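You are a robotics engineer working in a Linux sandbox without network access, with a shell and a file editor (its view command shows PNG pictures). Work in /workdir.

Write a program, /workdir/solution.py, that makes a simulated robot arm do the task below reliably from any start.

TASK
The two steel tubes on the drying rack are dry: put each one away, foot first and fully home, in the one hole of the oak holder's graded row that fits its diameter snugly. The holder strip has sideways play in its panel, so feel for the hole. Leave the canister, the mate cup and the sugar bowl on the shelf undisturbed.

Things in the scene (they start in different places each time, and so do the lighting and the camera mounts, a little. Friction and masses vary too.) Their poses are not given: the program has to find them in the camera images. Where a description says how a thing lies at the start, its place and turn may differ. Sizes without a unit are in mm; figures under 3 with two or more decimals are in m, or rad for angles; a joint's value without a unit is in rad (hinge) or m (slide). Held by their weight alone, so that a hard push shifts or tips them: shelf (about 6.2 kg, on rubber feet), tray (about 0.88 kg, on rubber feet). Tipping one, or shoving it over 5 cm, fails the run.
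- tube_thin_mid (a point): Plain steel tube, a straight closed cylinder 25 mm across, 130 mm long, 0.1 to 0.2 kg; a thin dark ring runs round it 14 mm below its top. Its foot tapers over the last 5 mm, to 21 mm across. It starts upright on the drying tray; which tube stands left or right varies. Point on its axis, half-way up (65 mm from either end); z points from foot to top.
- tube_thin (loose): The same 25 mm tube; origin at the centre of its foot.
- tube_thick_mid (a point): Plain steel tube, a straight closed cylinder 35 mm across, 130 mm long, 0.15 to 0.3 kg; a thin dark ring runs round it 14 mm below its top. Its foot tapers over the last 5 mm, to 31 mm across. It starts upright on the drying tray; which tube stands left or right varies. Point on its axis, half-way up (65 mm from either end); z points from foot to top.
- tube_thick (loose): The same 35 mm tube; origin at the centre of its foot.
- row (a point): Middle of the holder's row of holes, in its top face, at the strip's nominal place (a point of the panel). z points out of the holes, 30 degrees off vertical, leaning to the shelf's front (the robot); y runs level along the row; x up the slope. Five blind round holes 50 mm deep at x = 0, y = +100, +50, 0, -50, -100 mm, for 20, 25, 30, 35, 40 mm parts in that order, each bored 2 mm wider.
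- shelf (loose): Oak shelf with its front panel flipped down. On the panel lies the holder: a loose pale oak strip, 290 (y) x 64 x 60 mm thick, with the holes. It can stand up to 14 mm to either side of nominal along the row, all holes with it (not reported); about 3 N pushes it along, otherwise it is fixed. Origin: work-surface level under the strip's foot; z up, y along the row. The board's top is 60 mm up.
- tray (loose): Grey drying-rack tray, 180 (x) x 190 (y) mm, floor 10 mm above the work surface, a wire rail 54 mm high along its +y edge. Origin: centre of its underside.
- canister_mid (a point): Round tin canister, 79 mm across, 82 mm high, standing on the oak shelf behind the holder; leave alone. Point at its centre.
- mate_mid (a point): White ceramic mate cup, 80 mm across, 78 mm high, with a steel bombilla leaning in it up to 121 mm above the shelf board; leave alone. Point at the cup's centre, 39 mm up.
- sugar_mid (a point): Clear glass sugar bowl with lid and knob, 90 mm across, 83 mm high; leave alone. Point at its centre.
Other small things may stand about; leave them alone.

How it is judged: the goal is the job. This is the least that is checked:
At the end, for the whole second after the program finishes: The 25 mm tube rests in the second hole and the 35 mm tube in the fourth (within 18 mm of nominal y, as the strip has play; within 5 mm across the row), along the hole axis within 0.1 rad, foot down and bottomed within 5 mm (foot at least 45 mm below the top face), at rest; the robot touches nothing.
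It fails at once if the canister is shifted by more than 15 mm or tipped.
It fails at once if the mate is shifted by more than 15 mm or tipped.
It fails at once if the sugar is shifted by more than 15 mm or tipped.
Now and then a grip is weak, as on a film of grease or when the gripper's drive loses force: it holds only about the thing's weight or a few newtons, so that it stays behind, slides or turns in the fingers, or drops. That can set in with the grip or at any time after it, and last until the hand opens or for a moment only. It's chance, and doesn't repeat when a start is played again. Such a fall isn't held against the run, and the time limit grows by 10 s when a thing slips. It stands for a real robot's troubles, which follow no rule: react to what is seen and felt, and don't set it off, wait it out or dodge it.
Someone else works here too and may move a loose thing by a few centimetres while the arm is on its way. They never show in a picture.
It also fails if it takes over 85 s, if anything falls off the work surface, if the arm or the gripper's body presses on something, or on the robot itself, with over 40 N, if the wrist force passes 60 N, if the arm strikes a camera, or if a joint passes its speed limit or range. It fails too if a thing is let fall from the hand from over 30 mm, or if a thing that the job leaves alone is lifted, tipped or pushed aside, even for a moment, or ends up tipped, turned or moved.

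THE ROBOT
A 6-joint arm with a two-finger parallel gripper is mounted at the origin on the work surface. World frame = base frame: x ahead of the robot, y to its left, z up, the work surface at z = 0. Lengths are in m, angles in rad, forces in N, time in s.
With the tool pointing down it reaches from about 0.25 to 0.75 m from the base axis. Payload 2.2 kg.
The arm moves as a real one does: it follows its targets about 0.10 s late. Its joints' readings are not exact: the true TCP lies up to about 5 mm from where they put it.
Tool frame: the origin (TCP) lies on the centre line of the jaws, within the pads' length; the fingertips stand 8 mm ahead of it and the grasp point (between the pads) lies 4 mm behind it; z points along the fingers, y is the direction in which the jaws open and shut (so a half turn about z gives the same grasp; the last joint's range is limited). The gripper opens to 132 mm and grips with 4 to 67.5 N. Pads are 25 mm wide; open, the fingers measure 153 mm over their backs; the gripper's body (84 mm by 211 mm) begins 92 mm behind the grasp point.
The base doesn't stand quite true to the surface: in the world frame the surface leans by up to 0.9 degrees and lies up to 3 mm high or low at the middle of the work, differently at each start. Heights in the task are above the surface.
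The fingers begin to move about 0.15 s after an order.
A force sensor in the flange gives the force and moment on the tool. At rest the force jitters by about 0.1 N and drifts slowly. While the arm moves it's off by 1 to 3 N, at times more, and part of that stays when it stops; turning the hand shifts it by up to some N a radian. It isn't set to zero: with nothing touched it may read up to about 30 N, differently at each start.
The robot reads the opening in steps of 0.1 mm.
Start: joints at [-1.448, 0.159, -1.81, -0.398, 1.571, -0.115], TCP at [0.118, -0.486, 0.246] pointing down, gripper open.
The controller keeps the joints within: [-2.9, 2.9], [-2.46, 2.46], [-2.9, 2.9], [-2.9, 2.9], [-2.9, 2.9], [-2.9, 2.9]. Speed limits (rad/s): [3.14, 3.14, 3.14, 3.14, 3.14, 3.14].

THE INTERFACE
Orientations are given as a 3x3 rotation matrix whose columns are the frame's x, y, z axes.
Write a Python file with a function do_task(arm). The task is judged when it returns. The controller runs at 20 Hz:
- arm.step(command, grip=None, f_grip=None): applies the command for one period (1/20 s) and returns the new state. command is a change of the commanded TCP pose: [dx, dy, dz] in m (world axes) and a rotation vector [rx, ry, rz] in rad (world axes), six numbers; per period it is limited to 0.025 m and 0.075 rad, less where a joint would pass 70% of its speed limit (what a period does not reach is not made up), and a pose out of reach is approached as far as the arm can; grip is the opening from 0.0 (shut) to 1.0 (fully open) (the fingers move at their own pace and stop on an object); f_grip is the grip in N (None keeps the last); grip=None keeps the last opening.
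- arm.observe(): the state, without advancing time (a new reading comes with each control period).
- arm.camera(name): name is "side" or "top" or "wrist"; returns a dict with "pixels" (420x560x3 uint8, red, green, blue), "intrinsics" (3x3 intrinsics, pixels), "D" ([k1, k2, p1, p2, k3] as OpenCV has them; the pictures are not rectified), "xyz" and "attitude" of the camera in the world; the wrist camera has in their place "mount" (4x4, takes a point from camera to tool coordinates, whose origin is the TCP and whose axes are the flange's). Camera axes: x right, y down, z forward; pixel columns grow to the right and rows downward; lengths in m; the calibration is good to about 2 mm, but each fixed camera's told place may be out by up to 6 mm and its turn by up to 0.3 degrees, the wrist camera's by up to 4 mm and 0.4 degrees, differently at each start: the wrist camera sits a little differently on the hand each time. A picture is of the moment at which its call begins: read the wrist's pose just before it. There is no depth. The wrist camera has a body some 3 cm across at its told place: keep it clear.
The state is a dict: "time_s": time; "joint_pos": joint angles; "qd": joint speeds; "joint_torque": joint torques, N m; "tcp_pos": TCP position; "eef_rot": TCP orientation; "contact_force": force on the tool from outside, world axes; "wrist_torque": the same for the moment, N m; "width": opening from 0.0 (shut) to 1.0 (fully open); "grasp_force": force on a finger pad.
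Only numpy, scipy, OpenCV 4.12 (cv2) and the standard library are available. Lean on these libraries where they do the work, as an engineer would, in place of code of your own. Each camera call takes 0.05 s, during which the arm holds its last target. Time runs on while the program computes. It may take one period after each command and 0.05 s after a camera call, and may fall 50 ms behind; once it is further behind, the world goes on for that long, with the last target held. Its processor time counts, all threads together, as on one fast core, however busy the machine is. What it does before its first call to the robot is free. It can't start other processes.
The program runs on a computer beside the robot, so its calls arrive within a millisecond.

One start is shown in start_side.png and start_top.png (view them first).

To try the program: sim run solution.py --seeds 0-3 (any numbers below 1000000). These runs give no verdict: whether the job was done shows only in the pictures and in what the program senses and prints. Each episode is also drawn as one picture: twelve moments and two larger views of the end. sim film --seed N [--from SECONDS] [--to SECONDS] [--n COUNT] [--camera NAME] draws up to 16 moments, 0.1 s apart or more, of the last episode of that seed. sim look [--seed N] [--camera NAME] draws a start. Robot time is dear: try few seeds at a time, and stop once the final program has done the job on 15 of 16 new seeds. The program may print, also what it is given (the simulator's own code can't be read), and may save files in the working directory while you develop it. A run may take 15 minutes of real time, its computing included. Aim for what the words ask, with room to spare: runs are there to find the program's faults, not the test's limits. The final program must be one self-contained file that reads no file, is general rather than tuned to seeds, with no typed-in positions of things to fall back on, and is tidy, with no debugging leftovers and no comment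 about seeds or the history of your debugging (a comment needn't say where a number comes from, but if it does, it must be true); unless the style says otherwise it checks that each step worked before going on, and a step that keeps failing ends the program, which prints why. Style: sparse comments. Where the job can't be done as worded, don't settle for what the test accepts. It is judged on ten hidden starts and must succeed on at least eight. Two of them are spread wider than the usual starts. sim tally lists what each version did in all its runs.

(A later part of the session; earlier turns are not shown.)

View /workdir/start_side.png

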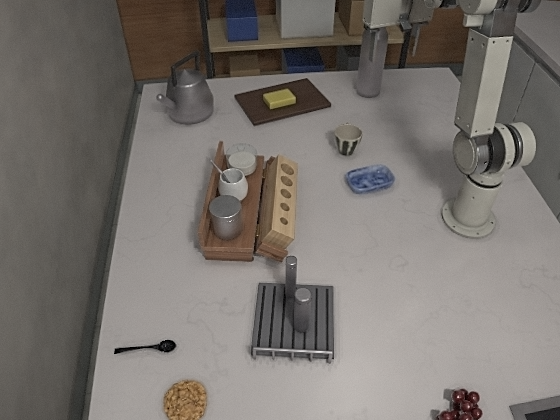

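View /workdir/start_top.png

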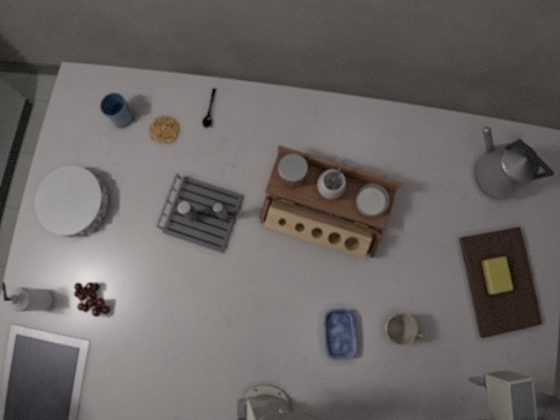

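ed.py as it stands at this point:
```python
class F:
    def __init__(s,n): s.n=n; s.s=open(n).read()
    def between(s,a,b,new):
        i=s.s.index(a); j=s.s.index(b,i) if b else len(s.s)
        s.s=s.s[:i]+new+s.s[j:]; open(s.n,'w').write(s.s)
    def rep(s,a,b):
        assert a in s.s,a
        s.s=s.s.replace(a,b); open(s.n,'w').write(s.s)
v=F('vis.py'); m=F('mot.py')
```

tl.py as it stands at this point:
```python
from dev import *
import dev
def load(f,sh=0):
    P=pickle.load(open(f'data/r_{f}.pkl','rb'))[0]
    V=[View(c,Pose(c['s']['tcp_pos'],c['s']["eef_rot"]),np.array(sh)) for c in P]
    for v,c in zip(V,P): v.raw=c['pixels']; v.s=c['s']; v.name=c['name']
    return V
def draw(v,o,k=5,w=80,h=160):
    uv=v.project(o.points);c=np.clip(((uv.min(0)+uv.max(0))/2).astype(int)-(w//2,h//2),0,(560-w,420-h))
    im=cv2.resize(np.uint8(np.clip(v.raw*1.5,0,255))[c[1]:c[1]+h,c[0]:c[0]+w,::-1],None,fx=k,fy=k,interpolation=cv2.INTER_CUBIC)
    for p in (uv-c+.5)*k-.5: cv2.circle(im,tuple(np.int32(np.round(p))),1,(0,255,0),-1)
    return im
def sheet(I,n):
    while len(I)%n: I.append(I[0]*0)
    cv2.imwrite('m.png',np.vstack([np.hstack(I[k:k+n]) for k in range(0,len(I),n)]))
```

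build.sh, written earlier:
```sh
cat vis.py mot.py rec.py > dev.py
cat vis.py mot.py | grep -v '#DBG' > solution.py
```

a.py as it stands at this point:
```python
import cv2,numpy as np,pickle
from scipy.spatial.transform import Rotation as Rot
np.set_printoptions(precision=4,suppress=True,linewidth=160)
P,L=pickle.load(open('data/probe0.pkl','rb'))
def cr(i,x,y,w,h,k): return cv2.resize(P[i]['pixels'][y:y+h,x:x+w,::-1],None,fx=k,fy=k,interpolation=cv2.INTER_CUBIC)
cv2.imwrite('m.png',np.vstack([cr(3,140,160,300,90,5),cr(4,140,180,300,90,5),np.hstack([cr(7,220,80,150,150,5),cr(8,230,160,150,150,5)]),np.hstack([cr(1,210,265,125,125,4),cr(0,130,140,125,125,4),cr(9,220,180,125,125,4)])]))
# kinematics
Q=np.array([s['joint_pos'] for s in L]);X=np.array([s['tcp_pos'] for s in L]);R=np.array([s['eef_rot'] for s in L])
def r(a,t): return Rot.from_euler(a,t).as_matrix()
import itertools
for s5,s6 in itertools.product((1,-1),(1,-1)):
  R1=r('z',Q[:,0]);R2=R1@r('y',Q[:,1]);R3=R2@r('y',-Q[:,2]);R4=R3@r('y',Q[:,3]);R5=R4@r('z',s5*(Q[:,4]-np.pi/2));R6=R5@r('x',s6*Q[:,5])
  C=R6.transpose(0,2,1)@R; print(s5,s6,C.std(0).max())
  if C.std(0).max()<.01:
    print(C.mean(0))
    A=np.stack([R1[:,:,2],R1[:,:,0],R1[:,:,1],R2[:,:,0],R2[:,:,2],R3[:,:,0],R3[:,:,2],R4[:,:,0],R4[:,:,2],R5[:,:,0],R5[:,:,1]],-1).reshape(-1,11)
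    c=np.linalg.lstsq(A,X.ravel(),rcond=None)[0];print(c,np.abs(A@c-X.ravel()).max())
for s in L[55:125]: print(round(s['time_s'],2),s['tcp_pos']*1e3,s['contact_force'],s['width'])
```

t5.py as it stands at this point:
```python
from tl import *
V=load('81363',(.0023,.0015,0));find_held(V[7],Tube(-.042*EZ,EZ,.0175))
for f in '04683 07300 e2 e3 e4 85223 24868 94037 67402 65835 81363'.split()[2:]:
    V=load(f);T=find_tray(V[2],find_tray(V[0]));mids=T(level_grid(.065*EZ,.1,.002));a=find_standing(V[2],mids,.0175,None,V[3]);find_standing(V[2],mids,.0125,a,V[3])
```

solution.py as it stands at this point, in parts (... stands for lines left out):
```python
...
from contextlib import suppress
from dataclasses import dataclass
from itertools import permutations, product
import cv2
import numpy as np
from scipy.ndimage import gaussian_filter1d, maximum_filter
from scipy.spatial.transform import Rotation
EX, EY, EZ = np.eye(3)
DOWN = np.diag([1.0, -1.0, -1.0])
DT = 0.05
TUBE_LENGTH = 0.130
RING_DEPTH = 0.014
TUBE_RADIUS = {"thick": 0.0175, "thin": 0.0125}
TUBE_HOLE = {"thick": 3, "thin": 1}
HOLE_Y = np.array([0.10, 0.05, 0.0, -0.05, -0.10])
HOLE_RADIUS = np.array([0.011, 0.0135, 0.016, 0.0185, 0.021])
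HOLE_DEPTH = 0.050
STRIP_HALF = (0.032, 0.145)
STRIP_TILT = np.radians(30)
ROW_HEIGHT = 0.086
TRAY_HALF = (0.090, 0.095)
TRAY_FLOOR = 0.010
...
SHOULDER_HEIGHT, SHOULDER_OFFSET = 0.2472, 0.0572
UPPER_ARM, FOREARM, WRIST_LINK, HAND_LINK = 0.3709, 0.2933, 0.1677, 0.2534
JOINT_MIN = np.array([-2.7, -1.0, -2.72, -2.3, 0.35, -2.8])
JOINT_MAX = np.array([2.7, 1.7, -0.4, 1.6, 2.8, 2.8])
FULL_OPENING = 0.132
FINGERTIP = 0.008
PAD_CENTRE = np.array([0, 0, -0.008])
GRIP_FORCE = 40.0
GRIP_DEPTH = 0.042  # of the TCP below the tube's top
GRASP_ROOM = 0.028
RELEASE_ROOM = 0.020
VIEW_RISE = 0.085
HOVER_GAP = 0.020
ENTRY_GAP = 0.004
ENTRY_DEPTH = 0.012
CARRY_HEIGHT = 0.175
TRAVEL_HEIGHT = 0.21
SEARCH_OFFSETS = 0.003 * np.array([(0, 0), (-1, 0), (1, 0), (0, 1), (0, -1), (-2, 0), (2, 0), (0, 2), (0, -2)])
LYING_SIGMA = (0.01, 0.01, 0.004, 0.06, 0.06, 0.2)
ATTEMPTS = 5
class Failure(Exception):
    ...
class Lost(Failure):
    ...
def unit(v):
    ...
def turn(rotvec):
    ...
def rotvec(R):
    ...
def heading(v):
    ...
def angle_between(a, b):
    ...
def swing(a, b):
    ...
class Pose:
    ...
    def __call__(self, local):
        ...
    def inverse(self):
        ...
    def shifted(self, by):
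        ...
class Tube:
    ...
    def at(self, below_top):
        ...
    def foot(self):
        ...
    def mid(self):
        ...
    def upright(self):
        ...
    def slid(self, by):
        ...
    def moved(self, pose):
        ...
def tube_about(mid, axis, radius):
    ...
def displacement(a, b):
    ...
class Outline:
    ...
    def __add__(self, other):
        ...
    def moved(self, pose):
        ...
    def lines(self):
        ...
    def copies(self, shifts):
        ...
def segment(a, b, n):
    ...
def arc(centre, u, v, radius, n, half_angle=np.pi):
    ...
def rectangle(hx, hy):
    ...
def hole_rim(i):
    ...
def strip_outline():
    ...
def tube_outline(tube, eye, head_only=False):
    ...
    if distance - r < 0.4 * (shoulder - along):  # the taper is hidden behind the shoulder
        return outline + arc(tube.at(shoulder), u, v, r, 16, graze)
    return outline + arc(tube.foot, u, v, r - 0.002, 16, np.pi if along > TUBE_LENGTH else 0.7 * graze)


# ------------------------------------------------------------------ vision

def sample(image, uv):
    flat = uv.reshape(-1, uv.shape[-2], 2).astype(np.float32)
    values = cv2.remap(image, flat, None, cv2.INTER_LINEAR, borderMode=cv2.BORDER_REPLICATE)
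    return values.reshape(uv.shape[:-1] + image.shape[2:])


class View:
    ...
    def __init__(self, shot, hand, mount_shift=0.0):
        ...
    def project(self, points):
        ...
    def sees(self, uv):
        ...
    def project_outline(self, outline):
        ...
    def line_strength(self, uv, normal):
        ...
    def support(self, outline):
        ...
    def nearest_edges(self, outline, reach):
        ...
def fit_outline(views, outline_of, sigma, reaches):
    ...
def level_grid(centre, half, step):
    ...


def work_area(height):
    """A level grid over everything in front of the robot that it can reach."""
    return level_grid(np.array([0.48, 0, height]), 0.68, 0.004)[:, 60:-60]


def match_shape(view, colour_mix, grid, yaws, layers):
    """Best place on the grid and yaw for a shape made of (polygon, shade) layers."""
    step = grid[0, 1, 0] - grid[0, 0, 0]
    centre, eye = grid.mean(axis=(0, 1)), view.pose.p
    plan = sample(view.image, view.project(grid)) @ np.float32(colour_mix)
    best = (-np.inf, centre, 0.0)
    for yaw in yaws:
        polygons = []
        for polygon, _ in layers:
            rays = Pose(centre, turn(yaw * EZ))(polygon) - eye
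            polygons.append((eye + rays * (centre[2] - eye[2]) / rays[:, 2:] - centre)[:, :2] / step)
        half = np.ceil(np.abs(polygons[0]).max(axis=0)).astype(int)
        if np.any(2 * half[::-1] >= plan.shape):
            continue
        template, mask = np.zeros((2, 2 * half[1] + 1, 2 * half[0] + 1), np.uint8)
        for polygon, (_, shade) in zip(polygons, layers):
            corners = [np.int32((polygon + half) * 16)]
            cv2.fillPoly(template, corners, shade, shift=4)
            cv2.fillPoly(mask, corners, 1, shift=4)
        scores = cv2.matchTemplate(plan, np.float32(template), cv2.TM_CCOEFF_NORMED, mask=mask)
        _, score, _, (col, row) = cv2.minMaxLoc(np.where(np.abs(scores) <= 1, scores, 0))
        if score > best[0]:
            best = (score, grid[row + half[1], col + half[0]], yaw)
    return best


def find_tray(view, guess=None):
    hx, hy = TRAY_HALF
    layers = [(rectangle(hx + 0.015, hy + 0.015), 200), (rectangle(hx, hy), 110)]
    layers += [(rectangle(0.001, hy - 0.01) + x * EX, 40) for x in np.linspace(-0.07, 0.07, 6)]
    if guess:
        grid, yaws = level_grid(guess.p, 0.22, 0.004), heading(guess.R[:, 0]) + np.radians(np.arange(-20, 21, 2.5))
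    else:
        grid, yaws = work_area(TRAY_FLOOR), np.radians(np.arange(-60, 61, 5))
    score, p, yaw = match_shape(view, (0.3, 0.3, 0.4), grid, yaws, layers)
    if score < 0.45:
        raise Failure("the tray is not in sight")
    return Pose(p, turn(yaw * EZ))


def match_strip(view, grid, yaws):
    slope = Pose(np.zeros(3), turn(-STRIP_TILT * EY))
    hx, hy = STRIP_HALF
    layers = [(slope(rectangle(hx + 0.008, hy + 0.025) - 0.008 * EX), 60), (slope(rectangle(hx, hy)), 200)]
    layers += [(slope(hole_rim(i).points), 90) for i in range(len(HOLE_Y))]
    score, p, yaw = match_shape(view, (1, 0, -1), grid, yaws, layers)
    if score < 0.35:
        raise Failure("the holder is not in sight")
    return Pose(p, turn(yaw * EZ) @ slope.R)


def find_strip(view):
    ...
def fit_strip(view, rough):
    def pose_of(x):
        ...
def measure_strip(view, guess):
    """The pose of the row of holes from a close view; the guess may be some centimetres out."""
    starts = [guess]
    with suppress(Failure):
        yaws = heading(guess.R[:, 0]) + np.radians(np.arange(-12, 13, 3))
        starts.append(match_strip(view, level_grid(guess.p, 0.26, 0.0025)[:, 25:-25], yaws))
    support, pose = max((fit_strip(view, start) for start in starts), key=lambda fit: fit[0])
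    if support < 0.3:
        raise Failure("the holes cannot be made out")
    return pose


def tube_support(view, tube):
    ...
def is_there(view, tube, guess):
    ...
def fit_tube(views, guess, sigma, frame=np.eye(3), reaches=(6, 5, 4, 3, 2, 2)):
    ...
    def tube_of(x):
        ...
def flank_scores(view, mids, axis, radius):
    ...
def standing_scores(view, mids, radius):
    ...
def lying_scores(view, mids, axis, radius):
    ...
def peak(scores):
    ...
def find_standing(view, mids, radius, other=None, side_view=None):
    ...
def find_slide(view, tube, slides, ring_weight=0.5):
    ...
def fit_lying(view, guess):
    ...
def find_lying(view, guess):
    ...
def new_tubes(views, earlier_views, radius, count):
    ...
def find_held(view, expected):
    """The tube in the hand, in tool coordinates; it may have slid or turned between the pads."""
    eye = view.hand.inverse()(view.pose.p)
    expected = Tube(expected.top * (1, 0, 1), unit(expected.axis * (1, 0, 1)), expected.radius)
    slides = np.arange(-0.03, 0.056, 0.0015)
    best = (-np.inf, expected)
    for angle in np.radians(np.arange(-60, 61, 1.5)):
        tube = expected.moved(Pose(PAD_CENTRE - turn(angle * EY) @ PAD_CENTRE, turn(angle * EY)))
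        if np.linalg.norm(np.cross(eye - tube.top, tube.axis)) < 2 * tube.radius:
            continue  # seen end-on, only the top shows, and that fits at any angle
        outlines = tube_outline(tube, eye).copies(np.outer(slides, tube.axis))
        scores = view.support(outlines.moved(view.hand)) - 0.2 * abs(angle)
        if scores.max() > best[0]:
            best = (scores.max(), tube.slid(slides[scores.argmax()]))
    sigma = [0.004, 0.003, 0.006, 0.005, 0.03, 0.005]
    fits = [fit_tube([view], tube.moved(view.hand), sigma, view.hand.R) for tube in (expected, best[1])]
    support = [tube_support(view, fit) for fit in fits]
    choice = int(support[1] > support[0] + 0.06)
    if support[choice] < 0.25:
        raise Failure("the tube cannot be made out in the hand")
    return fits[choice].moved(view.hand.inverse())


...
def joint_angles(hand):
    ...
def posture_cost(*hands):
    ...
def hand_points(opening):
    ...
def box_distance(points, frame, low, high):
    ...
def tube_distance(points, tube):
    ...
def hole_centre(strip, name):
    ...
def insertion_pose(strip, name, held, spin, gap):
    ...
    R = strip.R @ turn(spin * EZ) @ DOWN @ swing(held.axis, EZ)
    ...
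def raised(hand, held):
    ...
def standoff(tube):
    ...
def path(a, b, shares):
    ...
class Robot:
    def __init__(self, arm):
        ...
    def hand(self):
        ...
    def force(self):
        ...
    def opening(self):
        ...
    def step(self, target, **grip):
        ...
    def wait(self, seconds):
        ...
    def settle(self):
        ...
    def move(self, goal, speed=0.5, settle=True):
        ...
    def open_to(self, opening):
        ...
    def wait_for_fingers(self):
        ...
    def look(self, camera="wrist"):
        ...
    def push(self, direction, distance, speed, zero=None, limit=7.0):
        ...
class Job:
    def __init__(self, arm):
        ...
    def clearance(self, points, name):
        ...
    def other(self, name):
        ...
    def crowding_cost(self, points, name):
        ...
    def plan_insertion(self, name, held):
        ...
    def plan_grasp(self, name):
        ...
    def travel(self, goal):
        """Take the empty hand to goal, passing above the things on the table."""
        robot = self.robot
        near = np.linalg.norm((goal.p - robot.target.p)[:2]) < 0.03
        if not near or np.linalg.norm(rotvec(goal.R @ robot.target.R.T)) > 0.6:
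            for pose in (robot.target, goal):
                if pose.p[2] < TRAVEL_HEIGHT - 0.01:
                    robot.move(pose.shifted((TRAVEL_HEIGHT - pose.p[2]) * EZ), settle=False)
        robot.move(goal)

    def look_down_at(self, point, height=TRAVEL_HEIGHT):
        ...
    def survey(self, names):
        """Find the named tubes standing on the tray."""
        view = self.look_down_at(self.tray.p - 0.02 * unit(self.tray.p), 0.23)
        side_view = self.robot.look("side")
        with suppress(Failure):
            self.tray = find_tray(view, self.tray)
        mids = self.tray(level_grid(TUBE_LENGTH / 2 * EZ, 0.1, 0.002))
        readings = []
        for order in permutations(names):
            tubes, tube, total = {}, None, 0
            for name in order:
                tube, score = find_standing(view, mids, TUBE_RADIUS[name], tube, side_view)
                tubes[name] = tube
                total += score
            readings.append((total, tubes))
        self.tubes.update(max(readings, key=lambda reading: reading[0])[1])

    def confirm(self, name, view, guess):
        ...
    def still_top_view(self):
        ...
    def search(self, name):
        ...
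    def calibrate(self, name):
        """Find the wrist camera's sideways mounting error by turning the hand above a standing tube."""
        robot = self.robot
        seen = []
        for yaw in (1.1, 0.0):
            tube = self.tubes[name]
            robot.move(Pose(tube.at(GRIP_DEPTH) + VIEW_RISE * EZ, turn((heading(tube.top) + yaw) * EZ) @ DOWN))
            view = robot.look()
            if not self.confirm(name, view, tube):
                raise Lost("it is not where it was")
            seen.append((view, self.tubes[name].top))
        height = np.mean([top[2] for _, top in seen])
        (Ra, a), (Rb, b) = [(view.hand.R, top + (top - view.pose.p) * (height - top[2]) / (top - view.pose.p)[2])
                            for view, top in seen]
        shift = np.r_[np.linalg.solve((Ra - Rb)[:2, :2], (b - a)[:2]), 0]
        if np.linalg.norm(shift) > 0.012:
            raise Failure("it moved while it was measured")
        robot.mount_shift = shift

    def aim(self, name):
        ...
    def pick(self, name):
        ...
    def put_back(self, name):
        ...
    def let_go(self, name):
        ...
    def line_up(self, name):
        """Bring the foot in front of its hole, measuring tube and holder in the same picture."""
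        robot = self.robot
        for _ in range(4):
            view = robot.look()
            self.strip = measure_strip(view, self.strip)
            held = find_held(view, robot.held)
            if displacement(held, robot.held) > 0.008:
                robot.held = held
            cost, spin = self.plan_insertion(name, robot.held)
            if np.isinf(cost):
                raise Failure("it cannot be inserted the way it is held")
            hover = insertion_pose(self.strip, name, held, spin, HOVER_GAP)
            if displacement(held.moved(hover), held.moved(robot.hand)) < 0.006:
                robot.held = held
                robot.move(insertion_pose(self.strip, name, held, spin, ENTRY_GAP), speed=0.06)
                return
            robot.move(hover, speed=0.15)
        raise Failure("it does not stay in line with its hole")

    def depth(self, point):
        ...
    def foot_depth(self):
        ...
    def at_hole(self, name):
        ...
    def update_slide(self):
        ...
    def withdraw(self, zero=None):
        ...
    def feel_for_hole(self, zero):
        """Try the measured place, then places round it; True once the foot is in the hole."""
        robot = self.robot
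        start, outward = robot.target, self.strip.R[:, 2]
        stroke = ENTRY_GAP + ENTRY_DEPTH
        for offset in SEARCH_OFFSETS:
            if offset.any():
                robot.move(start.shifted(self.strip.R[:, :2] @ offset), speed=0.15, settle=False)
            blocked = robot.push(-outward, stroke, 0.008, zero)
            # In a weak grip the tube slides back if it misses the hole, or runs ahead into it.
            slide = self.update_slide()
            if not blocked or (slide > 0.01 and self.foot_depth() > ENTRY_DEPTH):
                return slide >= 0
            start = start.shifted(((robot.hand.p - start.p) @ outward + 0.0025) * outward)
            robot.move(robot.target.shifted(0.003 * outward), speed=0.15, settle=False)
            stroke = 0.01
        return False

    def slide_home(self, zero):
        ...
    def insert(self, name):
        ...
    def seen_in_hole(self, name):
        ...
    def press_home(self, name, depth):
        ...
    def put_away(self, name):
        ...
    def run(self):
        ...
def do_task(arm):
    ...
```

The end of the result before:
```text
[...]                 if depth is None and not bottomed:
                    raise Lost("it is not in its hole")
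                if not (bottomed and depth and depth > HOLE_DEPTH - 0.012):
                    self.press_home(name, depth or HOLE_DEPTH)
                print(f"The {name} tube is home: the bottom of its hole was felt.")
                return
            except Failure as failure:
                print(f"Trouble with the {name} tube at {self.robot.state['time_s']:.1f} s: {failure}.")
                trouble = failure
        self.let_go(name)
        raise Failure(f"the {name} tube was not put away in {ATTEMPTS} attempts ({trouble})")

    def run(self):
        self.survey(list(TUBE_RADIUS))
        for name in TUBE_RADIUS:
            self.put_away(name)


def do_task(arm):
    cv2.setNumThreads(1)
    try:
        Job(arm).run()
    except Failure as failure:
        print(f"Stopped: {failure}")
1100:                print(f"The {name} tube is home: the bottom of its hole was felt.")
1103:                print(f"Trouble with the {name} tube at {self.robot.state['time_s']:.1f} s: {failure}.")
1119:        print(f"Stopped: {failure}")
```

```bash
cd /workdir; python3 - <<'E'
from ed import *
v.between("    best = (-np.inf, expected)",None,'''    side_on, end_on = [], []
    for angle in np.radians(np.arange(-60, 61, 1.5)):
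        tube = expected.moved(Pose(PAD_CENTRE - turn(angle * EY) @ PAD_CENTRE, turn(angle * EY)))
        outline = tube_outline(tube, eye)
        scores = view.support(outline.copies(np.outer(slides, tube.axis)).moved(view.hand)) - 0.2 * abs(angle)
        (side_on if outline.line_count else end_on).append((scores.max(), tube.slid(slides[scores.argmax()])))
    sigma = [0.004, 0.003, 0.006, 0.005, 0.03, 0.005]
    fits = [fit_tube([view], tube.moved(view.hand), sigma, view.hand.R) for tube in (expected, best_of(side_on)[1])]
    support = [tube_support(view, fit) for fit in fits]
    choice = int(support[1] > support[0] + 0.06)
    t=fits[choice].moved(view.hand.inverse()); print('held',t.top,t.foot,np.round(support,2),end_on and best_of(end_on)) #DBG
    # The bare rim of a tube seen end-on matches easily, so it counts only when no whole outline does.
    if support[choice] < 0.4 and support[0] < 0.3 and end_on and best_of(end_on)[0] > 0.5:
        return best_of(end_on)[1]
    if support[choice] < 0.27:
        raise Failure("it cannot be made out in the hand")
    return fits[choice].moved(view.hand.inverse())
''')
v.rep('''def sample(''','''def best_of(scored):
    return max(scored, key=lambda pair: pair[0])


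def sample(''')
v.rep("max((fit_strip(view, start) for start in starts), key=lambda fit: fit[0])","best_of(fit_strip(view, start) for start in starts)")
m.rep("max(readings, key=lambda reading: reading[0])","best_of(readings)")
m.rep('''        robot = self.robot
        for _ in range(4):''','''        robot, gripped = self.robot, self.robot.held
        for _ in range(4):''')
m.rep('''            cost, spin = self.plan_insertion(name, robot.held)
''','''            if angle_between(held.axis, gripped.axis) > 0.2:
                raise Failure("it turned in the fingers")
            cost, spin = self.plan_insertion(name, robot.held)
''')
m.rep('''            # In a weak grip the tube slides back''','''            # In a weak grip the tube slides back''')
E
sh build.sh; cat > cfg.txt <<'E'
{'24868':('exec','''
_a=Job.aim;_p=Job.pick;_n=[]
def _aim(s,n):
    g=_a(s,n); _n.append(1)
    return Pose(g.p,g.R@turn(.4*EY)) if len(_n)==1 else g
def _pick(s,n):
    _p(s,n)
    if len(_n)==1: print('TRUE',s.robot.held); s.robot.held=Tube(-.042*EZ,EZ,s.robot.held.radius)
Job.aim=_aim;Job.pick=_pick
''')}
E
sim run dev.py --seeds 6
```

```text
seed 6: ran (71.9 s, 1.4 s of it while the program computed)
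  peaks (forces smoothed over 0.04 s; joint_speed as a share of its limit): {'wrist_N': 13.32, 'joint_speed': 0.56}
  printed:
    tray [0.572 0.216 0.01 ] 0.76
    tray [0.576 0.212 0.01 ] 0.7
    survey [(2.13, [array([0.5166, 0.2566]), array([0.6237, 0.2297])]), (2.13, [array([0.5166, 0.2566]), array([0.6237, 0.2297])])]
    tube [0.5207 0.2577 0.1407] [-0.0033  0.0018 -1.    ] 0.59 head 0.63
    tube [0.5188 0.2559 0.1411] [-0.0017  0.0008 -1.    ] 0.52 head 0.72
    shift [ 0.0006 -0.0025  0.    ]
    plan [0.01 0.04 0.   0.   0.  ] 8.0833
    tube [0.5188 0.2586 0.1421] [-0.0011  0.0001 -1.    ] 0.49 head 0.72
    closed 0.034 40.0 11.8833
    held [ 0.0138  0.0002 -0.0325] [-0.0365  0.0002  0.0873] [0.77 0.78] (np.float64(0.8468941148955407), Tube(top=array([ 0.0134,  0.    , -0.0311]), axis=array([-0.3908,  0.    ,  0.9205]), radius=0.0175))
    TRUE Tube(top=array([ 0.0164, -0.0003, -0.038 ]), axis=array([-0.3908,  0.0012,  0.9205]), radius=0.0175)
    strip [ 0.5157 -0.2212  0.0858] 0.68
    held [ 0.0162  0.0001 -0.0315] [-0.056   0.0002  0.0767] [0.14 0.46] (np.float64(0.7943748987231911), Tube(top=array([ 0.0125,  0.    , -0.0297]), axis=array([-0.5  ,  0.   ,  0.866]), radius=0.0175))
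    Trouble with the thick tube at 17.4 s: it turned in the fingers.
    held [ 0.0321  0.0006 -0.0616] [-0.0355  0.0008  0.0495] [0.26 0.39] (np.float64(0.7763569642703155), Tube(top=array([ 0.015,  0.   , -0.034]), axis=array([-0.4881,  0.    ,  0.8728]), radius=0.0175))
    plan [0.   0.04 0.   0.   0.  ] 26.775
    tube [0.5331 0.2664 0.1428] [ 0.0013 -0.0003 -1.    ] 0.5 head 0.69
    plan [0.   0.04 0.   0.   0.  ] 28.625
    tube [0.5302 0.265  0.1416] [-0.0041 -0.0012 -1.    ] 0.51 head 0.71
    closed 0.034 40.0 32.075
    held [ 0.0005  0.0005 -0.0431] [-0.0011  0.0004  0.0869] [0.53 0.53] (np.float64(0.4228655916389914), Tube(top=array([ 0.0169,  0.    , -0.0629]), axis=array([-0.2908,  0.    ,  0.9568]), radius=0.0175))
    strip [ 0.5156 -0.2211  0.0861] 0.67
    held [ 0.0005  0.0006 -0.0429] [-0.0017  0.0002  0.0871] [0.63 0.62] (np.float64(0.31947587135808103), Tube(top=array([ 0.0143,  0.    , -0.0542]), axis=array([-0.2908,  0.    ,  0.9568]), radius=0.0175))
    strip [ 0.516  -0.2206  0.0854] 0.8
    held [ 0.0003  0.0006 -0.0427] [-0.0008  0.0001  0.0873] [0.63 0.63] (np.float64(0.33407700465051354), Tube(top=array([ 0.0143,  0.    , -0.0542]), axis=array([-0.2908,  0.    ,  0.9568]), radius=0.0175))
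    entry False 0.011 [-0.    -0.    -0.016] 42.775
    slide 0.001 0.76
    depth True 0.0534 46.775
    strip [ 0.5159 -0.2205  0.0857] 0.82
    in hole 0.003 0.77
    The thick tube is home: the bottom of its hole was felt.
    plan [0.22 0.04 0.   0.   0.  ] 48.625
    tube [0.6211 0.2298 0.1392] [-0.001  -0.0008 -1.    ] 0.47 head 0.57
    closed 0.024 40.0 54.275
    held [ 0.0006  0.0005 -0.0429] [-0.0002  0.0003  0.0871] [0.56 0.56] (np.float64(0.20319452946314054), Tube(top=array([ 0.0257,  0.    , -0.061 ]), axis=array([-0.4333,  0.    ,  0.9013]), radius=0.0125))
    strip [ 0.5166 -0.2209  0.0858] 0.62
    held [ 0.0014  0.0005 -0.0444] [-0.0007 -0.0001  0.0856] [0.66 0.66] (np.float64(0.20760339655121646), Tube(top=array([ 0.0111,  0.    , -0.0363]), axis=array([-0.3612,  0.    ,  0.9325]), radius=0.0125))
    strip [ 0.5168 -0.2207  0.086 ] 0.63
    held [ 0.0014  0.0004 -0.0445] [ 0.0003 -0.0002  0.0855] [0.61 0.61] (np.float64(0.25705648280522114), Tube(top=array([ 0.0117,  0.    , -0.0377]), axis=array([-0.3612,  0.    ,  0.9325]), radius=0.0125))
    entry False 0.011 [-0.    -0.    -0.016] 64.8333
    slide 0.001 0.68
    depth True 0.0525 68.6333
    strip [ 0.5168 -0.2207  0.0862] 0.65
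    in hole -0.002 0.71
    The thin tube is home: the bottom of its hole was felt.
    data/r_24868.pkl
    weak []
seed 6 drawn, picture: /workdir/pics/film_28_6.png
1 run
```

```bash
cd /workdir; sh build.sh; grep -c DBG solution.py; md5sum solution.py; sim run solution.py --seeds 100-103; sim run solution.py --seeds 104-107
```

```text
0
c2e8869968a9b20c9fb3be899eb66f5d  solution.py
seed 100: ran (49.95 s, 1.25 s of it while the program computed)
  peaks (forces smoothed over 0.04 s; joint_speed as a share of its limit): {'wrist_N': 13.14, 'joint_speed': 0.42}
  printed:
    The thick tube is home: the bottom of its hole was felt.
    The thin tube is home: the bottom of its hole was felt.
seed 101: ran (50.08 s, 1.38 s of it while the program computed)
  peaks (forces smoothed over 0.04 s; joint_speed as a share of its limit): {'wrist_N': 12.64, 'joint_speed': 0.43}
  printed:
    The thick tube is home: the bottom of its hole was felt.
    The thin tube is home: the bottom of its hole was felt.
seed 102: ran (50.42 s, 1.47 s of it while the program computed)
  peaks (forces smoothed over 0.04 s; joint_speed as a share of its limit): {'wrist_N': 14.29, 'joint_speed': 0.43}
  printed:
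    The thick tube is home: the bottom of its hole was felt.
    The thin tube is home: the bottom of its hole was felt.
seed 103: ran (49.86 s, 1.16 s of it while the program computed)
  peaks (forces smoothed over 0.04 s; joint_speed as a share of its limit): {'wrist_N': 19.65, 'joint_speed': 0.47}
  printed:
    The thick tube is home: the bottom of its hole was felt.
    The thin tube is home: the bottom of its hole was felt.
seed 100 drawn, picture: /workdir/pics/film_32_100.png
seed 101 drawn, picture: /workdir/pics/film_32_101.png
seed 102 drawn, picture: /workdir/pics/film_32_102.png
seed 103 drawn, picture: /workdir/pics/film_32_103.png
4 run
seed 104: ran (50.93 s, 1.23 s of it while the program computed)
  peaks (forces smoothed over 0.04 s; joint_speed as a share of its limit): {'wrist_N': 14.34, 'joint_speed': 0.45}
  printed:
    The thick tube is home: the bottom of its hole was felt.
    The thin tube is home: the bottom of its hole was felt.
seed 105: ran (50.05 s, 1.2 s of it while the program computed)
  peaks (forces smoothed over 0.04 s; joint_speed as a share of its limit): {'wrist_N': 17.27, 'joint_speed': 0.48}
  printed:
    The thick tube is home: the bottom of its hole was felt.
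    The thin tube is home: the bottom of its hole was felt.
seed 106: ran (63.47 s, 4.92 s of it while the program computed)
  peaks (forces smoothed over 0.04 s; joint_speed as a share of its limit): {'wrist_N': 1.88, 'joint_speed': 0.44}
  printed:
    Trouble with the thick tube at 5.5 s: it is not where it was.
    Trouble with the thick tube at 21.3 s: it cannot be found.
    Trouble with the thick tube at 34.3 s: it cannot be found.
    Trouble with the thick tube at 48.2 s: it cannot be found.
    Trouble with the thick tube at 61.7 s: it cannot be found.
    Stopped: the thick tube was not put away in 5 attempts (it cannot be found)
seed 107: ran (50.33 s, 1.27 s of it while the program computed)
  peaks (forces smoothed over 0.04 s; joint_speed as a share of its limit): {'wrist_N': 17.17, 'joint_speed': 0.5}
  printed:
    The thick tube is home: the bottom of its hole was felt.
    The thin tube is home: the bottom of its hole was felt.
seed 104 drawn, picture: /workdir/pics/film_36_104.png
seed 105 drawn, picture: /workdir/pics/film_36_105.png
seed 106 drawn, picture: /workdir/pics/film_36_106.png
seed 107 drawn, picture: /workdir/pics/film_36_107.png
4 run
```

View /workdir/pics/film_36_106.png

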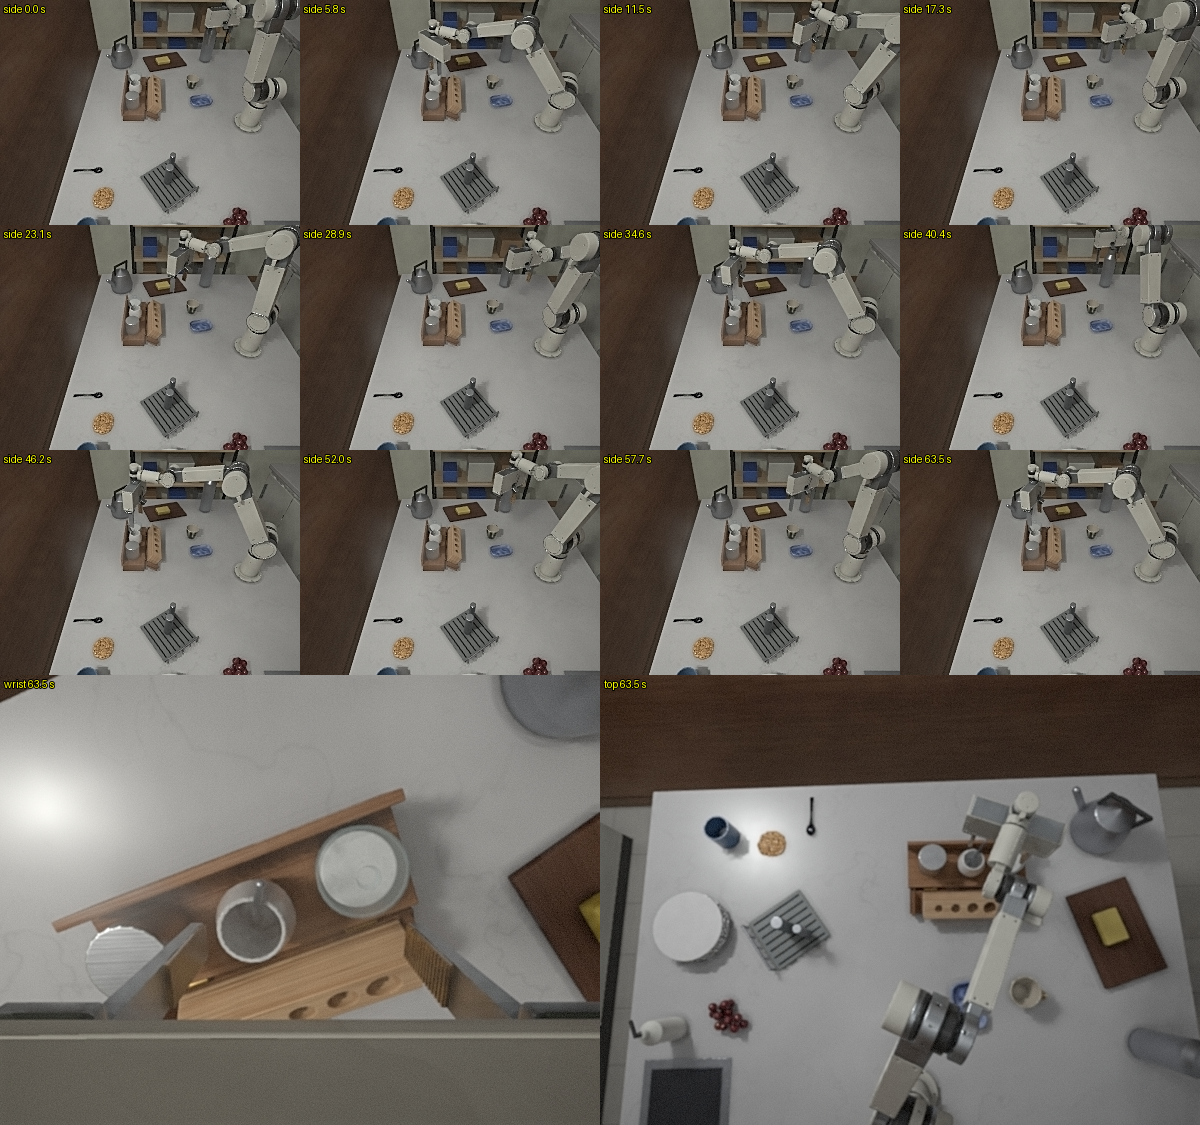

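```bash
cd /workdir; mkdir -p tops; for s in 106 $(seq 300 343); do p=$(sim look --seed $s --camera top | sed 's/picture: //'); cp $p tops/$s.png; done; python3 - <<'E'
from ed import *
v.rep("def match_shape(view, colour_mix, grid","def match_shape(view, shades, grid")
v.rep("plan = sample(view.image, view.project(grid)) @ np.float32(colour_mix)","plan = sample(shades, view.project(grid))")
v.rep("match_shape(view, (1, 0, -1), grid","match_shape(view, view.image[..., 0] - view.image[..., 2], grid")
v.rep("match_shape(view, (0.3, 0.3, 0.4), grid","match_shape(view, grey_things(view, grid), grid")
v.rep('''def find_tray''','''def grey_things(view, grid):
    """Brightness relative to the table's, with coloured things faded into the table."""
    table = np.quantile(sample(view.image, view.project(grid[::4, ::4])), 0.6, axis=(0, 1))
    relative = view.image / np.float32(table)
    low, high = relative.min(axis=-1), relative.max(axis=-1)
    colour = np.clip(6 * ((high - low) / (high + 0.1) - 0.12), 0, 1)
    return np.clip(relative.mean(axis=-1) + colour, 0, 0.92)


def find_tray''')
v.rep("np.radians(np.arange(-60, 61, 5))","np.radians(np.arange(-88, 91, 4))")
E
sh build.sh; cat > t8.py <<'E'
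from tl import *
import glob
c=pickle.load(open('data/probe0.pkl','rb'))[0][0]
ms=dev.match_shape;out=[]
def spy(view,sh,grid,yaws,layers):
    r=ms(view,sh,grid,yaws,layers);s2=sh.copy();uv=view.project(r[1])
    cv2.circle(s2,tuple(np.int32(uv)),52 if len(layers)==8 else 58,float(np.median(sample(sh,view.project(grid)))),-1)
    out.append((r[0],ms(view,s2,grid,yaws,layers)[0],*r[1][:2],r[2]));return r
dev.match_shape=spy;dev.print=lambda *a:None;J=[]
for f in sorted(glob.glob('tops/*')):
    im=cv2.imread(f);c['pixels']=im[...,::-1].copy();v=View(c,None);out.clear()
    T=find_tray(v);S=find_strip(v);print(f[5:8],np.round(out[0],2),np.round(out[1],2))
    for q in (T(rectangle(*TRAY_HALF)),S(rectangle(*STRIP_HALF))): cv2.polylines(im,[np.int32(v.project(q))],True,(0,255,0))
    J.append(cv2.resize(im[70:310,80:480],None,fx=.66,fy=.66,interpolation=cv2.INTER_AREA))
sheet(J,6)
E
python3 t8.py
```

View /workdir/m.png

```text
106 [0.55 0.39 0.47 0.34 0.56] [ 0.75  0.43  0.54 -0.2   0.  ]
300 [0.67 0.37 0.44 0.27 0.  ] [ 0.74  0.48  0.46 -0.26 -0.14]
301 [ 0.64  0.41  0.48  0.31 -0.28] [ 0.72  0.43  0.51 -0.26  0.21]
302 [0.71 0.34 0.51 0.3  0.28] [ 0.75  0.47  0.64 -0.22  0.14]
303 [0.65 0.35 0.5  0.29 0.28] [ 0.75  0.43  0.65 -0.14 -0.14]
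304 [0.62 0.43 0.46 0.29 0.07] [ 0.75  0.45  0.54 -0.22  0.07]
305 [0.63 0.4  0.44 0.16 0.14] [ 0.82  0.41  0.64 -0.05  0.  ]
306 [ 0.65  0.42  0.6   0.25 -0.28] [ 0.78  0.47  0.48 -0.22  0.14]
307 [ 0.7   0.39  0.55  0.18 -0.28] [ 0.8   0.45  0.58 -0.27  0.14]
308 [ 0.67  0.41  0.53  0.21 -0.07] [ 0.79  0.44  0.47 -0.1   0.  ]
309 [0.68 0.43 0.61 0.26 0.42] [ 0.76  0.41  0.64 -0.1   0.  ]
310 [0.7  0.35 0.57 0.13 0.07] [ 0.73  0.45  0.54 -0.26  0.07]
311 [ 0.52  0.37  0.54  0.35 -0.35] [ 0.79  0.43  0.56 -0.07  0.07]
312 [ 0.66  0.43  0.43  0.25 -0.14] [ 0.78  0.47  0.61 -0.12 -0.21]
313 [0.72 0.41 0.49 0.16 0.14] [ 0.8   0.41  0.66 -0.16  0.  ]
314 [ 0.67  0.41  0.58  0.29 -0.28] [ 0.75  0.43  0.48 -0.12  0.  ]
315 [0.58 0.4  0.44 0.36 0.  ] [ 0.78  0.43  0.66 -0.06  0.07]
316 [0.68 0.47 0.44 0.29 0.42] [ 0.76  0.4   0.52 -0.21  0.  ]
317 [0.74 0.36 0.54 0.14 0.14] [ 0.77  0.45  0.59 -0.2   0.14]
318 [ 0.72  0.4   0.46  0.2  -0.14] [ 0.82  0.47  0.59 -0.07 -0.14]
319 [ 0.7   0.4   0.57  0.16 -0.63] [ 0.72  0.41  0.58 -0.21 -0.14]
320 [0.68 0.44 0.44 0.21 0.56] [ 0.76  0.4   0.46 -0.26  0.  ]
321 [0.64 0.36 0.4  0.19 0.28] [ 0.74  0.44  0.51 -0.21  0.14]
322 [ 0.59  0.41  0.57  0.35 -0.14] [ 0.78  0.43  0.55 -0.17 -0.14]
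323 [0.63 0.41 0.59 0.35 0.07] [ 0.73  0.43  0.58 -0.26  0.14]
324 [0.73 0.37 0.44 0.26 0.28] [ 0.71  0.43  0.46 -0.22  0.  ]
325 [ 0.74  0.41  0.61  0.16 -0.07] [ 0.75  0.4   0.56 -0.23  0.07]
326 [0.65 0.4  0.47 0.27 0.49] [ 0.73  0.43  0.62 -0.21  0.21]
327 [ 0.61  0.42  0.54  0.28 -0.35] [ 0.77  0.43  0.45 -0.2  -0.14]
328 [ 0.66  0.37  0.47  0.22 -0.28] [ 0.75  0.46  0.64 -0.14  0.  ]
329 [ 0.68  0.35  0.44  0.22 -0.28] [ 0.72  0.45  0.44 -0.25  0.21]
330 [0.63 0.36 0.44 0.29 0.49] [ 0.76  0.46  0.64 -0.15 -0.14]
331 [0.63 0.39 0.48 0.3  0.07] [ 0.75  0.44  0.47 -0.04 -0.07]
332 [ 0.6   0.4   0.43  0.28 -0.28] [ 0.76  0.44  0.58 -0.16  0.07]
333 [0.68 0.41 0.63 0.19 0.07] [ 0.81  0.43  0.56 -0.22  0.14]
334 [ 0.72  0.43  0.45  0.12 -0.56] [ 0.78  0.56  0.52 -0.19 -0.14]
335 [ 0.71  0.42  0.51  0.13 -0.07] [ 0.75  0.46  0.52 -0.17  0.  ]
336 [0.67 0.41 0.42 0.12 0.35] [ 0.75  0.4   0.54 -0.19 -0.14]
337 [ 0.73  0.38  0.53  0.22 -0.35] [ 0.76  0.45  0.42 -0.18  0.14]
338 [0.62 0.38 0.47 0.28 0.35] [ 0.8   0.48  0.67 -0.1   0.  ]
339 [0.71 0.39 0.46 0.21 0.56] [ 0.77  0.42  0.61 -0.23  0.14]
340 [ 0.63  0.39  0.5   0.33 -0.07] [ 0.77  0.43  0.47 -0.22  0.  ]
341 [0.64 0.39 0.52 0.36 0.28] [ 0.81  0.42  0.47 -0.13  0.14]
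342 [0.73 0.43 0.52 0.18 0.14] [ 0.74  0.44  0.46 -0.12  0.  ]
343 [ 0.69  0.39  0.46  0.21 -0.42] [ 0.78  0.42  0.61 -0.23 -0.14]
```

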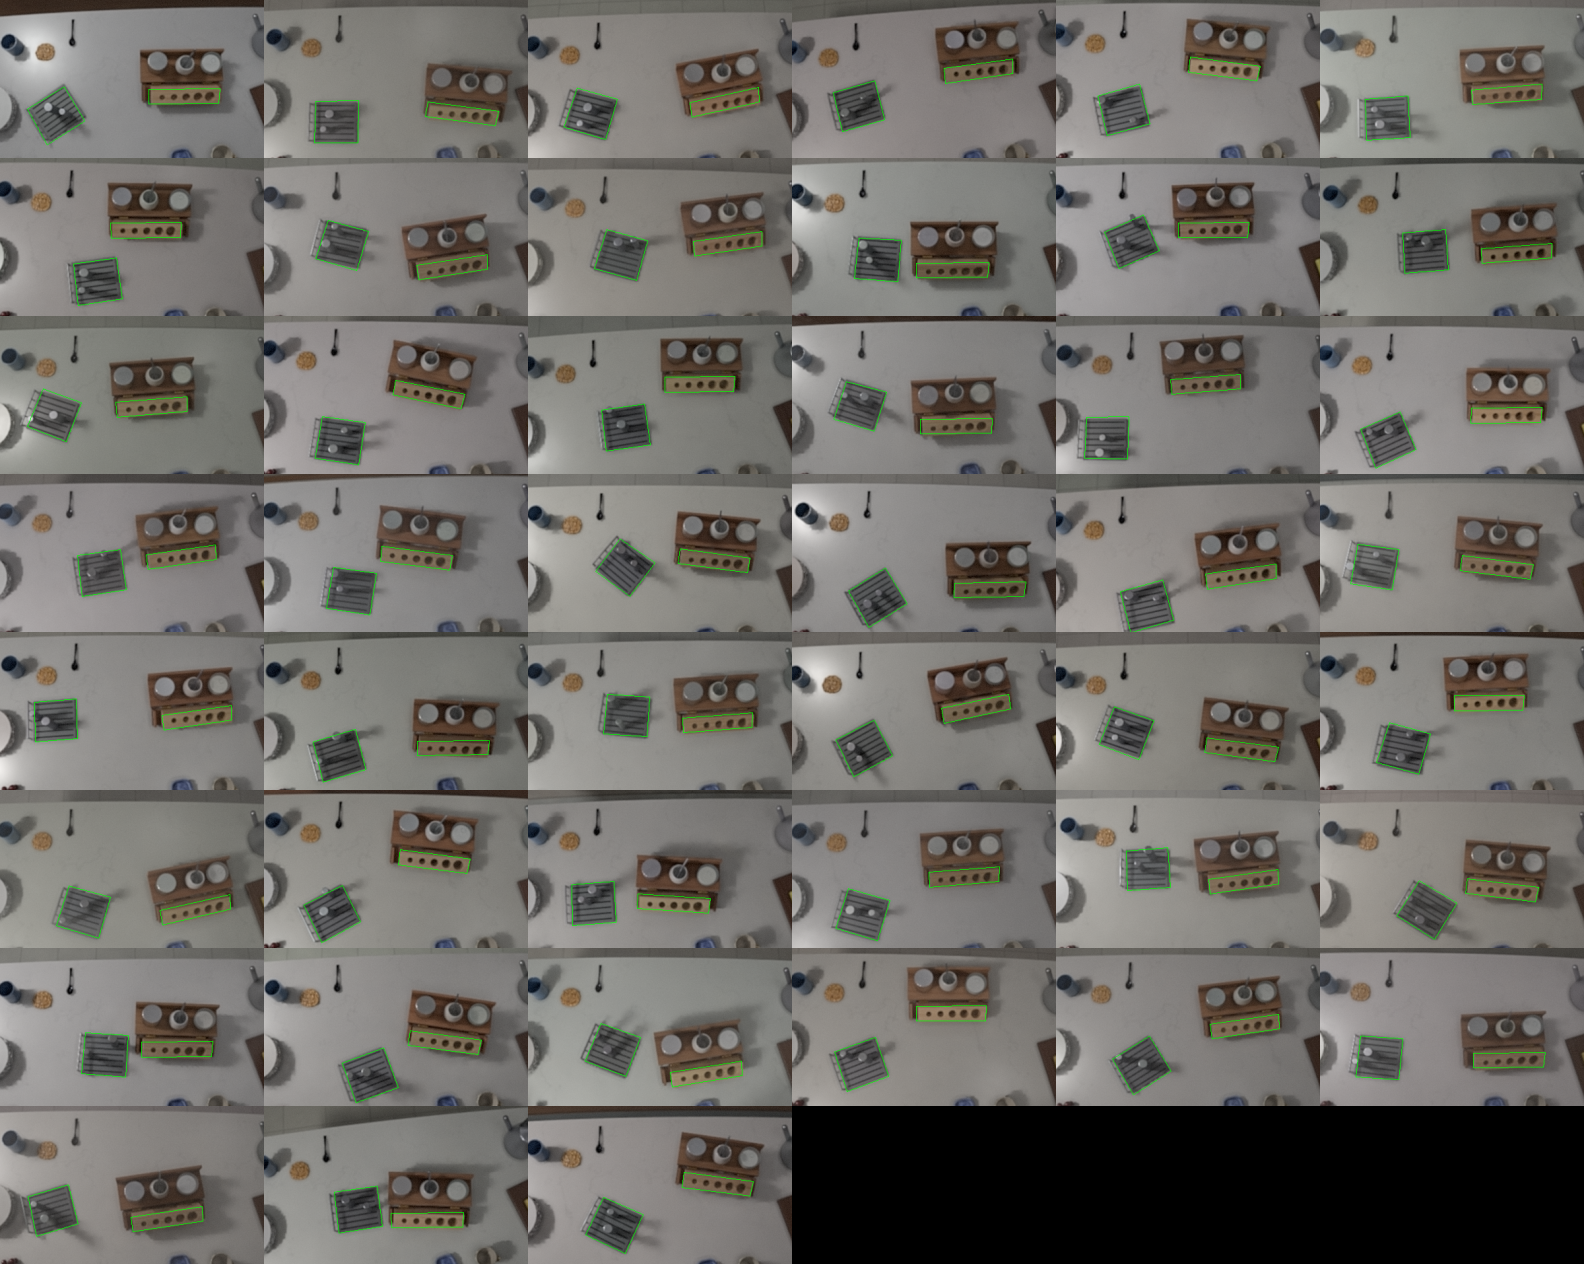

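```bash
cd /workdir; python3 - <<'E'
from ed import *
v.rep("def match_shape(view, shades, grid","def match_shape(view, shading, grid")
v.rep("plan = sample(shades, view.project(grid))","plan = shading(sample(view.image, view.project(grid)))")
v.rep("view.image[..., 0] - view.image[..., 2], grid","lambda rgb: rgb[..., 0] - rgb[..., 2], grid")
v.rep("grey_things(view, grid), grid","grey_things, grid")
v.between("def grey_things","def find_tray",'''def grey_things(rgb):
    """Brightness relative to the table round about, with coloured things faded into the table."""
    balanced = rgb / np.float32(np.quantile(rgb[::4, ::4], 0.6, axis=(0, 1)))
    low, high, grey = balanced.min(axis=-1), balanced.max(axis=-1), rgb.mean(axis=-1)
    colour = np.clip(6 * ((high - low) / (high + 0.1) - 0.12), 0, 1)
    table = cv2.morphologyEx(cv2.blur(grey, (5, 5)), cv2.MORPH_CLOSE, np.ones((65, 65)))
    return np.clip(grey / (table + 1) + colour, 0, 0.9)


''')
v.rep("if score < 0.45:","if score < 0.42:")
E
sh build.sh; python3 - <<'E'
s=open('t8.py').read()
i=s.index("    r=ms(");j=s.index("dev.match_shape=spy")
s=s[:i]+'''    r=ms(view,sh,grid,yaws,layers)
    def s2(rgb):
        p=sh(rgb);p[np.linalg.norm(grid-r[1],axis=-1)<.15]=np.median(p);return p
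    out.append((r[0],ms(view,s2,grid,yaws,layers)[0],*r[1][:2],r[2]));return r
'''+s[j:]
open('t8.py','w').write(s)
E
python3 t8.py | cut -c1-37 | paste - - -; cat > t5.py <<'E'
from tl import *
cv2.setNumThreads(1)
for f in 'e2 e3 e4 85223 24868 94037 67402 65835 81363'.split():
    V=load(f);t=time.time();T=find_tray(V[2],find_tray(V[0]))
print(time.time()-t)
E
python3 t5.py
```

```text
106 [0.58 0.32 0.48 0.34 0.56] [ 0.75	300 [0.7  0.33 0.44 0.27 0.  ] [ 0.74	301 [ 0.66  0.33  0.48  0.31 -0.28] [
302 [0.72 0.33 0.51 0.3  0.28] [ 0.75	303 [0.66 0.31 0.5  0.29 0.28] [ 0.75	304 [0.66 0.43 0.46 0.29 0.07] [ 0.75
305 [0.63 0.34 0.44 0.16 0.14] [ 0.82	306 [ 0.67  0.42  0.6   0.25 -0.28] [	307 [ 0.71  0.33  0.55  0.18 -0.28] [
308 [ 0.68  0.36  0.53  0.21 -0.07] [	309 [0.7  0.38 0.61 0.26 0.42] [ 0.76	310 [0.7  0.36 0.57 0.13 0.07] [ 0.73
311 [ 0.62  0.32  0.54  0.36 -0.35] [	312 [ 0.68  0.37  0.43  0.25 -0.14] [	313 [0.73 0.32 0.49 0.16 0.14] [ 0.8 
314 [ 0.7   0.38  0.59  0.3  -0.28] [	315 [0.63 0.34 0.44 0.37 0.07] [ 0.78	316 [0.71 0.4  0.44 0.29 0.42] [ 0.76
317 [0.74 0.36 0.54 0.14 0.14] [ 0.77	318 [ 0.74  0.36  0.47  0.2  -0.14] [	319 [ 0.71  0.38  0.57  0.16 -0.7 ] [
320 [0.69 0.37 0.44 0.21 0.56] [ 0.76	321 [0.66 0.36 0.4  0.19 0.28] [ 0.74	322 [ 0.65  0.37  0.57  0.35 -0.14] [
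323 [0.66 0.34 0.6  0.35 0.07] [ 0.73	324 [0.76 0.36 0.44 0.26 0.28] [ 0.71	325 [ 0.74  0.34  0.61  0.16 -0.07] [
326 [0.66 0.34 0.47 0.27 0.49] [ 0.73	327 [ 0.64  0.33  0.54  0.28 -0.28] [	328 [ 0.68  0.34  0.46  0.22 -0.28] [
329 [ 0.7   0.35  0.44  0.22 -0.28] [	330 [0.65 0.31 0.44 0.29 0.49] [ 0.76	331 [0.67 0.37 0.48 0.3  0.07] [ 0.75
332 [ 0.65  0.31  0.43  0.28 -0.28] [	333 [0.7  0.4  0.63 0.19 0.  ] [ 0.81	334 [ 0.73  0.45  0.45  0.12 -0.56] [
335 [ 0.73  0.41  0.51  0.13 -0.07] [	336 [0.68 0.43 0.42 0.12 0.35] [ 0.75	337 [ 0.74  0.36  0.53  0.22 -0.35] [
338 [0.65 0.33 0.47 0.28 0.35] [ 0.8 	339 [0.72 0.32 0.46 0.21 0.56] [ 0.77	340 [ 0.67  0.34  0.5   0.33 -0.07] [
341 [0.67 0.37 0.52 0.36 0.28] [ 0.81	342 [0.74 0.37 0.52 0.18 0.14] [ 0.74	343 [ 0.7   0.4   0.46  0.21 -0.42] [
tray [0.556 0.284 0.01 ] 0.69
tray [0.548 0.276 0.01 ] 0.65
tray [0.592 0.184 0.01 ] 0.68
tray [0.6   0.184 0.01 ] 0.64
tray [0.564 0.22  0.01 ] 0.76
tray [0.568 0.22  0.01 ] 0.67
tray [0.48 0.18 0.01] 0.68
tray [0.484 0.176 0.01 ] 0.62
tray [0.568 0.216 0.01 ] 0.76
tray [0.572 0.212 0.01 ] 0.68
tray [0.472 0.312 0.01 ] 0.72
tray [0.48  0.312 0.01 ] 0.67
tray [0.452 0.156 0.01 ] 0.68
tray [0.452 0.152 0.01 ] 0.63
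tray [0.564 0.192 0.01 ] 0.66
tray [0.564 0.184 0.01 ] 0.64
tray [0.504 0.208 0.01 ] 0.7
tray [0.508 0.204 0.01 ] 0.63
0.6353070735931396
```

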